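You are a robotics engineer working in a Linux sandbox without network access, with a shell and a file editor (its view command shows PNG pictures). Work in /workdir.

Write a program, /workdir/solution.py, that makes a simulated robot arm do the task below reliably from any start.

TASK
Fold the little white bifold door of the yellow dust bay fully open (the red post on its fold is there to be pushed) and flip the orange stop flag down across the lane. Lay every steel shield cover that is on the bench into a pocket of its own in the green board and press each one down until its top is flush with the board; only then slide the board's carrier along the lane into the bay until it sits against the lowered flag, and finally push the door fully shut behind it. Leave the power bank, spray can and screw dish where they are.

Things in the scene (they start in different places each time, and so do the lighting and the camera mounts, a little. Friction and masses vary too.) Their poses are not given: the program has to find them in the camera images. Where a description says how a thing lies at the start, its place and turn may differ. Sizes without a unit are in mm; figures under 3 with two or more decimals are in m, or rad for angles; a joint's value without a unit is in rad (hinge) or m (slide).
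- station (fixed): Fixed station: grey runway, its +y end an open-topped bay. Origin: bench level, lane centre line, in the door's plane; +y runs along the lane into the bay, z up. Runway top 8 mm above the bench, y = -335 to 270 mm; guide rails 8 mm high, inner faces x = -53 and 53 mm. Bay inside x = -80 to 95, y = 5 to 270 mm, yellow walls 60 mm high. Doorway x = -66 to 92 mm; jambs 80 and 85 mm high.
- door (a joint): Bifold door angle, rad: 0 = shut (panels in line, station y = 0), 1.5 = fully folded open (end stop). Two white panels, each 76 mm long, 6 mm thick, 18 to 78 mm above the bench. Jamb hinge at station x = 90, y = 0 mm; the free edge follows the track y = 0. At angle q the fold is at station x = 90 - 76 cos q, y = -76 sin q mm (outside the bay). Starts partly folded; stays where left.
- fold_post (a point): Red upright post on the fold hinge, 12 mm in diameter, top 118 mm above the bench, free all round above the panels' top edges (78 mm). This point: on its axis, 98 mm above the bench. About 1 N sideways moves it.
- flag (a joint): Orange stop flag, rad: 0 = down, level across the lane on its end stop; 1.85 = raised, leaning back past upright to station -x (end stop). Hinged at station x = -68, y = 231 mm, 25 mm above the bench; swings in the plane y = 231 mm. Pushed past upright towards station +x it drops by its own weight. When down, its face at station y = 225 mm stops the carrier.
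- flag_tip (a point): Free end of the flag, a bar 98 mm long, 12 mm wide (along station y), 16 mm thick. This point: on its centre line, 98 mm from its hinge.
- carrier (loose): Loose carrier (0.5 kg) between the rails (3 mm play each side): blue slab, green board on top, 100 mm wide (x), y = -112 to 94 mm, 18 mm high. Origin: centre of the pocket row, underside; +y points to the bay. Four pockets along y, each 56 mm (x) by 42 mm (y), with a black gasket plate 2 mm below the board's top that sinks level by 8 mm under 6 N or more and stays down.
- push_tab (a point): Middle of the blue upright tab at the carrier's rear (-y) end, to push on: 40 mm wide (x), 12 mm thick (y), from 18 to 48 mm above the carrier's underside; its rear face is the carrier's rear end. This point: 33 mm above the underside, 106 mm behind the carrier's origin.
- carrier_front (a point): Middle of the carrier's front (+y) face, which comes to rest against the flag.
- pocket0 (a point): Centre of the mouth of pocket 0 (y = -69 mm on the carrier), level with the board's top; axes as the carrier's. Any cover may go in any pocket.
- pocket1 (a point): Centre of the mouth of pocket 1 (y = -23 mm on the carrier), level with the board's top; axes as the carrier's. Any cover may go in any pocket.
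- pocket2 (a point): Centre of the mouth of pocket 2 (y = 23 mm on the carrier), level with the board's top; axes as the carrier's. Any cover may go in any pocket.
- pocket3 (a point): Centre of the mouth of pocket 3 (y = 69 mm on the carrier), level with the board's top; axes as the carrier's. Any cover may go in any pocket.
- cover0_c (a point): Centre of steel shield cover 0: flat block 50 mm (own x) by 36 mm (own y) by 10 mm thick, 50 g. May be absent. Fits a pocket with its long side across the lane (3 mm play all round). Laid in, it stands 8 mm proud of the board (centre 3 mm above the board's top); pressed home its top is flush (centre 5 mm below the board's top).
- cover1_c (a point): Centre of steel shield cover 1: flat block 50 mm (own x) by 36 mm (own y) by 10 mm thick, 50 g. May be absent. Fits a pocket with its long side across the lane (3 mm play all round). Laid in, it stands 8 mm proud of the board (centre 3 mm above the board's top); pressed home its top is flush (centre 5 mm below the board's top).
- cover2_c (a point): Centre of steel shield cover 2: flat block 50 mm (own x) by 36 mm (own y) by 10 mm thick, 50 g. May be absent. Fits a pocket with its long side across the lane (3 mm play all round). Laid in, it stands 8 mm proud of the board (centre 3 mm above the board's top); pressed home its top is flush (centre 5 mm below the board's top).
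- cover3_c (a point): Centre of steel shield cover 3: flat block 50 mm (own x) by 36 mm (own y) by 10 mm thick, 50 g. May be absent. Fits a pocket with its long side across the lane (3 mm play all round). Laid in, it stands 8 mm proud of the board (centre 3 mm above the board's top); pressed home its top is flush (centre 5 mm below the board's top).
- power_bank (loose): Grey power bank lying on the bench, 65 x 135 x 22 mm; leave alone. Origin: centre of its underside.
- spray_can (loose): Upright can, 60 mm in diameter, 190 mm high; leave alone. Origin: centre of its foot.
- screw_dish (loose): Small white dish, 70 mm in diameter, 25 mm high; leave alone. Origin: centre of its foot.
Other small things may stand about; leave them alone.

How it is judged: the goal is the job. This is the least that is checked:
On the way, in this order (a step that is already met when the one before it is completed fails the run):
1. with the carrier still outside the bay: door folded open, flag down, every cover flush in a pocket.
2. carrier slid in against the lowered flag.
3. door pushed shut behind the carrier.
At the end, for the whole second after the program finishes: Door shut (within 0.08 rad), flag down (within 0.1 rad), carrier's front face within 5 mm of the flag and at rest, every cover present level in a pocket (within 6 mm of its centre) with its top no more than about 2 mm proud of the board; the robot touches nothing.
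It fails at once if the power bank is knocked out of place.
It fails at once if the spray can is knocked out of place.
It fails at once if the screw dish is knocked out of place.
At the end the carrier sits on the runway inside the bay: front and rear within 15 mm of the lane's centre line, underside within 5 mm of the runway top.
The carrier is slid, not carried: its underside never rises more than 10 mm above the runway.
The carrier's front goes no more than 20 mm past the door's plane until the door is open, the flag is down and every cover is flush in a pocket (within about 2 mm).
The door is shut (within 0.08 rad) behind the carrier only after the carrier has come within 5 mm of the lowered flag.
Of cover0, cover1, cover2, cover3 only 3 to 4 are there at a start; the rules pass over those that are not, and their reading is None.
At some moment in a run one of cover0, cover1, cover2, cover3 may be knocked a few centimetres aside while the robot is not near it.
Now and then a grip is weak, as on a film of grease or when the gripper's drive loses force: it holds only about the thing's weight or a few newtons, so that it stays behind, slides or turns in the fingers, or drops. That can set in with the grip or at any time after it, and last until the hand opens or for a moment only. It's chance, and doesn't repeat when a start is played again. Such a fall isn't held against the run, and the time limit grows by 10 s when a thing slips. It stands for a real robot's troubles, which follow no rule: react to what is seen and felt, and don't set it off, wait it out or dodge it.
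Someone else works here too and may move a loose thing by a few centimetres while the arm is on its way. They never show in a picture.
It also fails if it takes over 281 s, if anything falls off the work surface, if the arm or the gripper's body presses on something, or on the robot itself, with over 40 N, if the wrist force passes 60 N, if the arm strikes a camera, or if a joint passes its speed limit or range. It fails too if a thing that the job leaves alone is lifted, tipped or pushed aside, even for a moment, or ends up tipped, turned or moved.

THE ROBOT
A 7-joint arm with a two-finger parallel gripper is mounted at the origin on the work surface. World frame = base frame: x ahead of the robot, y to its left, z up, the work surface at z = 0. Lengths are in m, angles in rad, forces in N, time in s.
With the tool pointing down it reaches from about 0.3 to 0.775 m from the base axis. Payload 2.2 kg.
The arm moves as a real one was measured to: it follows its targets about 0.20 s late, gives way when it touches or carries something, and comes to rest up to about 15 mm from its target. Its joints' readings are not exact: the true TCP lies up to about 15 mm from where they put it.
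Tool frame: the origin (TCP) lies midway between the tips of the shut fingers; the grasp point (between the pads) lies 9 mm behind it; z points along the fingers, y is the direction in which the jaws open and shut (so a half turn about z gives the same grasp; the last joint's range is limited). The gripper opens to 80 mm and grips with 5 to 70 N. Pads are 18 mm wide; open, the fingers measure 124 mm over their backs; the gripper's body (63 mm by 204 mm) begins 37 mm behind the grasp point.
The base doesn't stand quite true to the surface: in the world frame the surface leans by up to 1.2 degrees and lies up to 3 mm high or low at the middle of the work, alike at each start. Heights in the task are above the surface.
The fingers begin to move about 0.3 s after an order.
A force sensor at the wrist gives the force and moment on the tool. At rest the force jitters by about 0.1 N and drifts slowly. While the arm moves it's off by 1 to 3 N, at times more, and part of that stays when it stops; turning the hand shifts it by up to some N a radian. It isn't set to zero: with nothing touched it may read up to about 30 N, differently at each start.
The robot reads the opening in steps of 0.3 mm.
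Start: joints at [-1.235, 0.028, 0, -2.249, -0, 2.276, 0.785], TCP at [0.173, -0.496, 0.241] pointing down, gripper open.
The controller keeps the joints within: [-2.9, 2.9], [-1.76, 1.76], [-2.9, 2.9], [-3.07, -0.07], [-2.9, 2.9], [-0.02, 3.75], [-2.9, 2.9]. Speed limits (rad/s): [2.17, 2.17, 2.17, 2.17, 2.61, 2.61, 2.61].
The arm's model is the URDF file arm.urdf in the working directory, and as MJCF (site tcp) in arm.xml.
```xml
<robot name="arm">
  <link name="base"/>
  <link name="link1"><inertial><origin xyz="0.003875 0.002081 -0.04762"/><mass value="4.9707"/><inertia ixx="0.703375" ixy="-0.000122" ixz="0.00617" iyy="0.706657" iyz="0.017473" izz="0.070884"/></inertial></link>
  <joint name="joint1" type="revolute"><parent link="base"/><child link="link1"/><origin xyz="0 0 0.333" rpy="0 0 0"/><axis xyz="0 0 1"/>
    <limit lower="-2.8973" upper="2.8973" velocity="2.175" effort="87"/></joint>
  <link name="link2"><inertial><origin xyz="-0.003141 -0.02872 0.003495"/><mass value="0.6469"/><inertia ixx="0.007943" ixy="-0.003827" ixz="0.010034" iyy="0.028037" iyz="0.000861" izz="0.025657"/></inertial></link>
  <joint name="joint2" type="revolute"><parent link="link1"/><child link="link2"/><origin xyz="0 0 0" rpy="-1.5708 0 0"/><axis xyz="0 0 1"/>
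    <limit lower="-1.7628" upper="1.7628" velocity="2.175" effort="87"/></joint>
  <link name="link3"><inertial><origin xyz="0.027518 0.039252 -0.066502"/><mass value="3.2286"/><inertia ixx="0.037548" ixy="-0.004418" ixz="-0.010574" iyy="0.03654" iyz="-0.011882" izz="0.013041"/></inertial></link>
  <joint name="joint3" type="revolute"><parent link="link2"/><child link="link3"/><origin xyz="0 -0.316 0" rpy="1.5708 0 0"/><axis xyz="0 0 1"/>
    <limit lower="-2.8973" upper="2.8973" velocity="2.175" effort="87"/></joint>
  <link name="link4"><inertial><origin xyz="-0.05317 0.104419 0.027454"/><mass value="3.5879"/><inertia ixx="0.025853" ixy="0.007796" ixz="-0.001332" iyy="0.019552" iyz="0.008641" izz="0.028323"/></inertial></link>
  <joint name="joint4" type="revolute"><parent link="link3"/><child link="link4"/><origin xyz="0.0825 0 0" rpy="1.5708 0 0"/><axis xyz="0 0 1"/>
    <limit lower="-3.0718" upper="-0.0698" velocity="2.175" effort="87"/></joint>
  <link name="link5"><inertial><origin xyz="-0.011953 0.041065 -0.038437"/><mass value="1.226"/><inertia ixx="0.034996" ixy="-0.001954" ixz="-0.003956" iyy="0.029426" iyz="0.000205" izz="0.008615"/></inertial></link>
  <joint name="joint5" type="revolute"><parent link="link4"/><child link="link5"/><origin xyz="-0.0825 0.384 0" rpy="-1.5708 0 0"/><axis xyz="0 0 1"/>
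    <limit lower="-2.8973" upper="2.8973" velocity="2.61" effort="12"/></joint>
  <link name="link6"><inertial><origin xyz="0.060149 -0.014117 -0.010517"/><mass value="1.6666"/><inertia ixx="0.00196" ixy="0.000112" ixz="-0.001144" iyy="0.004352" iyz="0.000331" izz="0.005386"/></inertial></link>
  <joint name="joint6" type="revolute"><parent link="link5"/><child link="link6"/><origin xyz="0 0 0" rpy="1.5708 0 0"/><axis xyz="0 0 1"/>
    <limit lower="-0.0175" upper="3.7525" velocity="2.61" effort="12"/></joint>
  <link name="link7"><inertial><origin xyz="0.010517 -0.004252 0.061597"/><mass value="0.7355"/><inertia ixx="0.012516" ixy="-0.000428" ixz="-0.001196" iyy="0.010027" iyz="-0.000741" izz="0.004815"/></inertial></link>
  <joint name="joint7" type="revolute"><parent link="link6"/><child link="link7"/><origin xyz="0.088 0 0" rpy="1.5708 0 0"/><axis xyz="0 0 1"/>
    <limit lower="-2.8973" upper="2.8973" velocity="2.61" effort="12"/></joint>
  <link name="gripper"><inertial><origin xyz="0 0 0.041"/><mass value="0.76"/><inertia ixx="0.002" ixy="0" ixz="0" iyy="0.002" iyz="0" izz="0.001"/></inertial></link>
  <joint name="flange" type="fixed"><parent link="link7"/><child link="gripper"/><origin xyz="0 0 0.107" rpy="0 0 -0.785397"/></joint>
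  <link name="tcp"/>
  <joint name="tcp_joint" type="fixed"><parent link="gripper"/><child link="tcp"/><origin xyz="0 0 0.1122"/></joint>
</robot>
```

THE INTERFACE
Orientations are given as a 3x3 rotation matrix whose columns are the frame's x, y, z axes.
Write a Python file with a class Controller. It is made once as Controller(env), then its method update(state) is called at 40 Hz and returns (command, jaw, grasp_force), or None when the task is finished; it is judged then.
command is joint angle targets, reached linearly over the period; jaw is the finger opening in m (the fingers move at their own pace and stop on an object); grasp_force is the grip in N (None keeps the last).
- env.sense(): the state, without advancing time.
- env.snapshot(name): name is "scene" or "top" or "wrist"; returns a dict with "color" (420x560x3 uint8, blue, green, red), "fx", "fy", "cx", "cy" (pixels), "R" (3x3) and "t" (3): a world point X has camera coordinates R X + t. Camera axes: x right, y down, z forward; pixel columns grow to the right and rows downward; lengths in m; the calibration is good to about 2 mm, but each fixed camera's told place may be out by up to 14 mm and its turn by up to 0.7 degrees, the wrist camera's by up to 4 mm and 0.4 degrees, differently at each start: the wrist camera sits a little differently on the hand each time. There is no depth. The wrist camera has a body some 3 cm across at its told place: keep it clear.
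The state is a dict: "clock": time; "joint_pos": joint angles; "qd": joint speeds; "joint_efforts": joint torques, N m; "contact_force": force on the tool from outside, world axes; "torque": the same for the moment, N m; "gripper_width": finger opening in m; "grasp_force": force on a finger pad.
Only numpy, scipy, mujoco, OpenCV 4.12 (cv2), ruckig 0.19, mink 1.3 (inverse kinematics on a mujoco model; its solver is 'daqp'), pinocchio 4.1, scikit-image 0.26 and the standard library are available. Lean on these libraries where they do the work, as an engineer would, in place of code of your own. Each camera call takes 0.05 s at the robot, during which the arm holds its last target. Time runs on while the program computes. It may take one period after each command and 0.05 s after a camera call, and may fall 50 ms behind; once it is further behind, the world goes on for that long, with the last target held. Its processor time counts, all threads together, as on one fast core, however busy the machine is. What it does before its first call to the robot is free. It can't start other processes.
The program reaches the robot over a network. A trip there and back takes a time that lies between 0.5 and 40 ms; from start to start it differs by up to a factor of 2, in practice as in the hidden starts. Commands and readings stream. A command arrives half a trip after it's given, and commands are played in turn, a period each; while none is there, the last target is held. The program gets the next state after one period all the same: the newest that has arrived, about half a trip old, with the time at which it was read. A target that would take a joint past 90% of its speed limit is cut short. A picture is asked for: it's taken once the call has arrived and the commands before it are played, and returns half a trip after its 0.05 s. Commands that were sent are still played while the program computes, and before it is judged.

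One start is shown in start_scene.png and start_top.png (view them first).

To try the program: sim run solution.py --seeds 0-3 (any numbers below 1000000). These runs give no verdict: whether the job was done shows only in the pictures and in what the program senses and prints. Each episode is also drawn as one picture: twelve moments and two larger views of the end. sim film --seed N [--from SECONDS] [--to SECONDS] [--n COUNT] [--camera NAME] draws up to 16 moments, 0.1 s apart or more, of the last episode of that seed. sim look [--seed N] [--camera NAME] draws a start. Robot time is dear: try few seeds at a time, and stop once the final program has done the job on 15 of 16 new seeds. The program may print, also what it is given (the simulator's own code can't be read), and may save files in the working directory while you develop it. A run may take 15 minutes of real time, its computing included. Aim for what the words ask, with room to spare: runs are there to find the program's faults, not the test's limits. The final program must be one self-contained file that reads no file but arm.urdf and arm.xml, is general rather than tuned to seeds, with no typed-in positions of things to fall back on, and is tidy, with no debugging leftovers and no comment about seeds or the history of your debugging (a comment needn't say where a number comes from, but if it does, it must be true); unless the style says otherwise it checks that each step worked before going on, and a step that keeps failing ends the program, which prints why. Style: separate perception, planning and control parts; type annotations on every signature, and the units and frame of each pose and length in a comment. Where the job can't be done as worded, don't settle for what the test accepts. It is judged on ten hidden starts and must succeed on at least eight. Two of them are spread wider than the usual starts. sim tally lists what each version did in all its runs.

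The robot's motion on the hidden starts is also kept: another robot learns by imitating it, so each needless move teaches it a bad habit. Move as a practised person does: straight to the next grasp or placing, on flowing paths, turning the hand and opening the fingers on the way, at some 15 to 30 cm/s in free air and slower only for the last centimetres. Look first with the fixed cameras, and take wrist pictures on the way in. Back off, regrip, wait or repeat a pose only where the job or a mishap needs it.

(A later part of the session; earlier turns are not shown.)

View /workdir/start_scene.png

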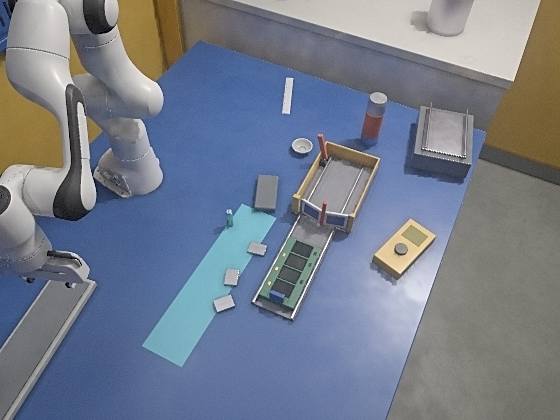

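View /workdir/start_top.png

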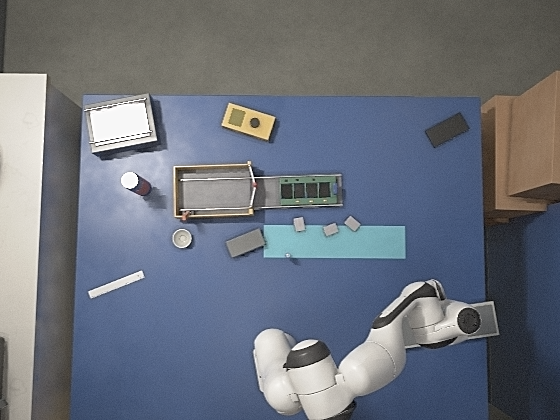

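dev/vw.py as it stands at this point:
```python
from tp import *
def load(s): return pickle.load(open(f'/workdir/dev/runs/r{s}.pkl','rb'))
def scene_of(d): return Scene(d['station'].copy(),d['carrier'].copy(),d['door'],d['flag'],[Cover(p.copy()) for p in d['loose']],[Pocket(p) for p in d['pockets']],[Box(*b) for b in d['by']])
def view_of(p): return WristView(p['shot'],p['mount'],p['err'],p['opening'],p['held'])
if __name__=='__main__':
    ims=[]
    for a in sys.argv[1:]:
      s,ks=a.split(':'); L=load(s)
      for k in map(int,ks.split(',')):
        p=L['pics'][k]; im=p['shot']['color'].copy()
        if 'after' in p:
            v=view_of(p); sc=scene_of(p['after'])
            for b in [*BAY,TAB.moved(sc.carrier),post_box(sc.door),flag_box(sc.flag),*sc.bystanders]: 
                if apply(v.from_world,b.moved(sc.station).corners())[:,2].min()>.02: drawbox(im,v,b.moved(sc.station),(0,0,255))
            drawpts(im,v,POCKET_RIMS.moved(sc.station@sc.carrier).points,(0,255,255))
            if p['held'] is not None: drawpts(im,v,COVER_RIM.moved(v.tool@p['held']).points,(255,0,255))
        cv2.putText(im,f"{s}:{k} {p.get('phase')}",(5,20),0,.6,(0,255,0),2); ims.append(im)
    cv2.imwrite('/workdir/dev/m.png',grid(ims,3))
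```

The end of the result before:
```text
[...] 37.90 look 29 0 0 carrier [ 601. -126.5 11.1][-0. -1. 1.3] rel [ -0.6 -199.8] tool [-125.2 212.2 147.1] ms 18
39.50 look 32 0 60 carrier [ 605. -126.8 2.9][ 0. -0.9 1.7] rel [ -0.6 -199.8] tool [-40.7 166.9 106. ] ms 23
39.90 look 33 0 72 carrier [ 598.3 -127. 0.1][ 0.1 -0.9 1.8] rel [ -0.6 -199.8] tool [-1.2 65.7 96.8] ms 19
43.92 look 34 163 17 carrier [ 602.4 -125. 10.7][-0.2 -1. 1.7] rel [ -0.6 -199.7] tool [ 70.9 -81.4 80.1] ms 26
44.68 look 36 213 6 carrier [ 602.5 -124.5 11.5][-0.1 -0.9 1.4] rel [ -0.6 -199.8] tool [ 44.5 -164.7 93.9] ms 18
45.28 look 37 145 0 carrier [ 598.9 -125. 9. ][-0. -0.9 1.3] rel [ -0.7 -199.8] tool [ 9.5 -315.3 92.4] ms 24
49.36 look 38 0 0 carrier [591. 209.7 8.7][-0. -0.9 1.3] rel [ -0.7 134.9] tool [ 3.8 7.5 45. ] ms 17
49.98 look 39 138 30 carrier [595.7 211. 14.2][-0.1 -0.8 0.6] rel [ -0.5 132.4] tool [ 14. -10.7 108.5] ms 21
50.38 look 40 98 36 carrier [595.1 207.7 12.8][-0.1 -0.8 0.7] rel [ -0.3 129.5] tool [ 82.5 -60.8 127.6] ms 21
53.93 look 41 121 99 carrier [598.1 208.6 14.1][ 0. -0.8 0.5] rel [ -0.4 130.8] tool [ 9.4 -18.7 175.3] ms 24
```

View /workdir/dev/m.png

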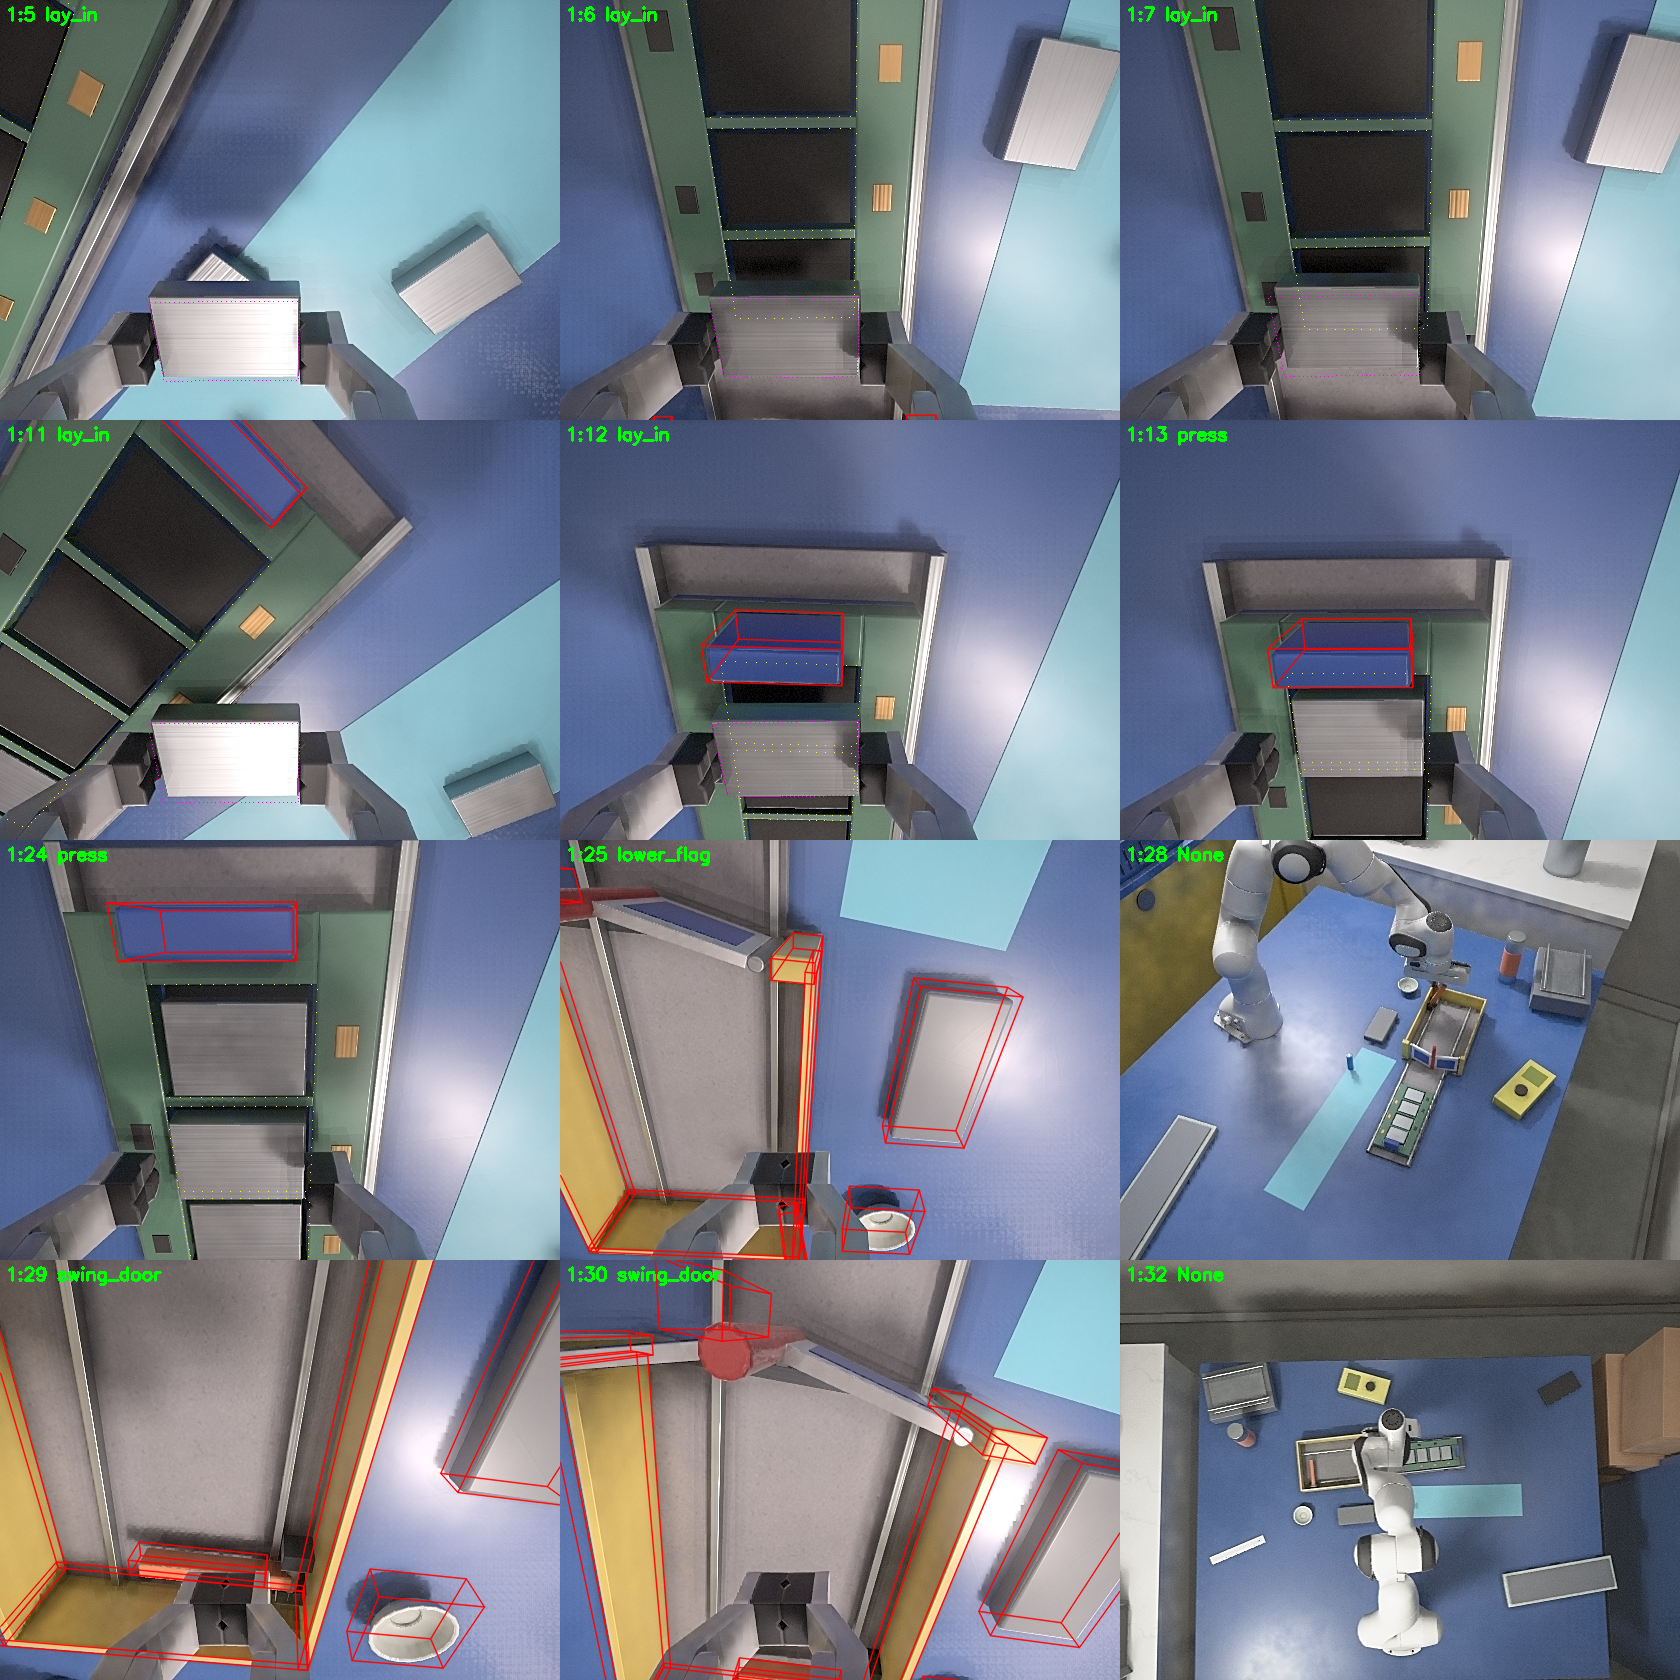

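```bash
cd /workdir; cat > dev/t9.py <<'E'
from vw import *
ims=[]
for s,k in ((1,38),(3,41),(1,36),(3,33),(3,29),(3,40)):
    p=load(s)['pics'][k]; v=view_of(p); sc=scene_of(p['after']); im=cv2.resize(v.image,None,fx=1.6,fy=1.6,interpolation=cv2.INTER_CUBIC)
    for b in [*BAY,*RUNWAY[1:]]:
        P=(v.project(Edges.silhouette(b.moved(sc.station),v.eye(),.003).points)+.5)*1.6-.5
        for q in P: cv2.circle(im,tuple(np.rint(q).astype(int).tolist()),1,(0,0,255),-1)
    ims.append(im)
cv2.imwrite('dev/m.png',grid(ims,2))
E
python dev/t9.py; cat > dev/pl.py <<'E'
from vw import *
rows=[]
for s in sys.argv[1].split(','):
    L=load(s); T=L['ticks']; t=np.array([x[0]['clock'] for x in T]); C=np.array([to_coords(tool_of(x[0]['joint_pos'])) for x in T])
    V=np.array([norm(fk(x[0]['joint_pos'])[2][:3]@x[0]['qd']) for x in T]); W=np.array([x[0]['gripper_width'] for x in T]); Fm=np.array([norm(x[4]) for x in T])
    im=np.full((330,1900,3),255,np.uint8); X=t/max(t[-1],55)*1880+10
    for y in (0,50,100,150,200,250,300): cv2.line(im,(0,320-y),(1900,320-y),(225,225,225))
    for k in range(0,int(t[-1]),5): x=int(k/max(t[-1],55)*1880+10); cv2.line(im,(x,0),(x,330),(225,225,225)); cv2.putText(im,str(k),(x,329),0,.35,(0,0,0))
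    for y,c in ((V*1000,(0,0,255)),(C[:,2]*1500,(255,0,0)),(W*1000,(0,160,0)),(C[:,3]*50+200,(160,160,160)),(Fm*3,(200,0,200))): cv2.polylines(im,[np.c_[X,320-y].round().astype(np.int32)],False,c,1,cv2.LINE_AA)
    for p in L['pics']: x=int(p['t']/max(t[-1],55)*1880+10); cv2.line(im,(x,0),(x,10),(0,0,0))
    cv2.putText(im,s,(5,30),0,.6,(0,0,0),2); rows.append(im)
cv2.imwrite('dev/m1.png',np.vstack(rows))
E
python dev/pl.py 1,3
```

View /workdir/dev/m.png

View /workdir/dev/m1.png

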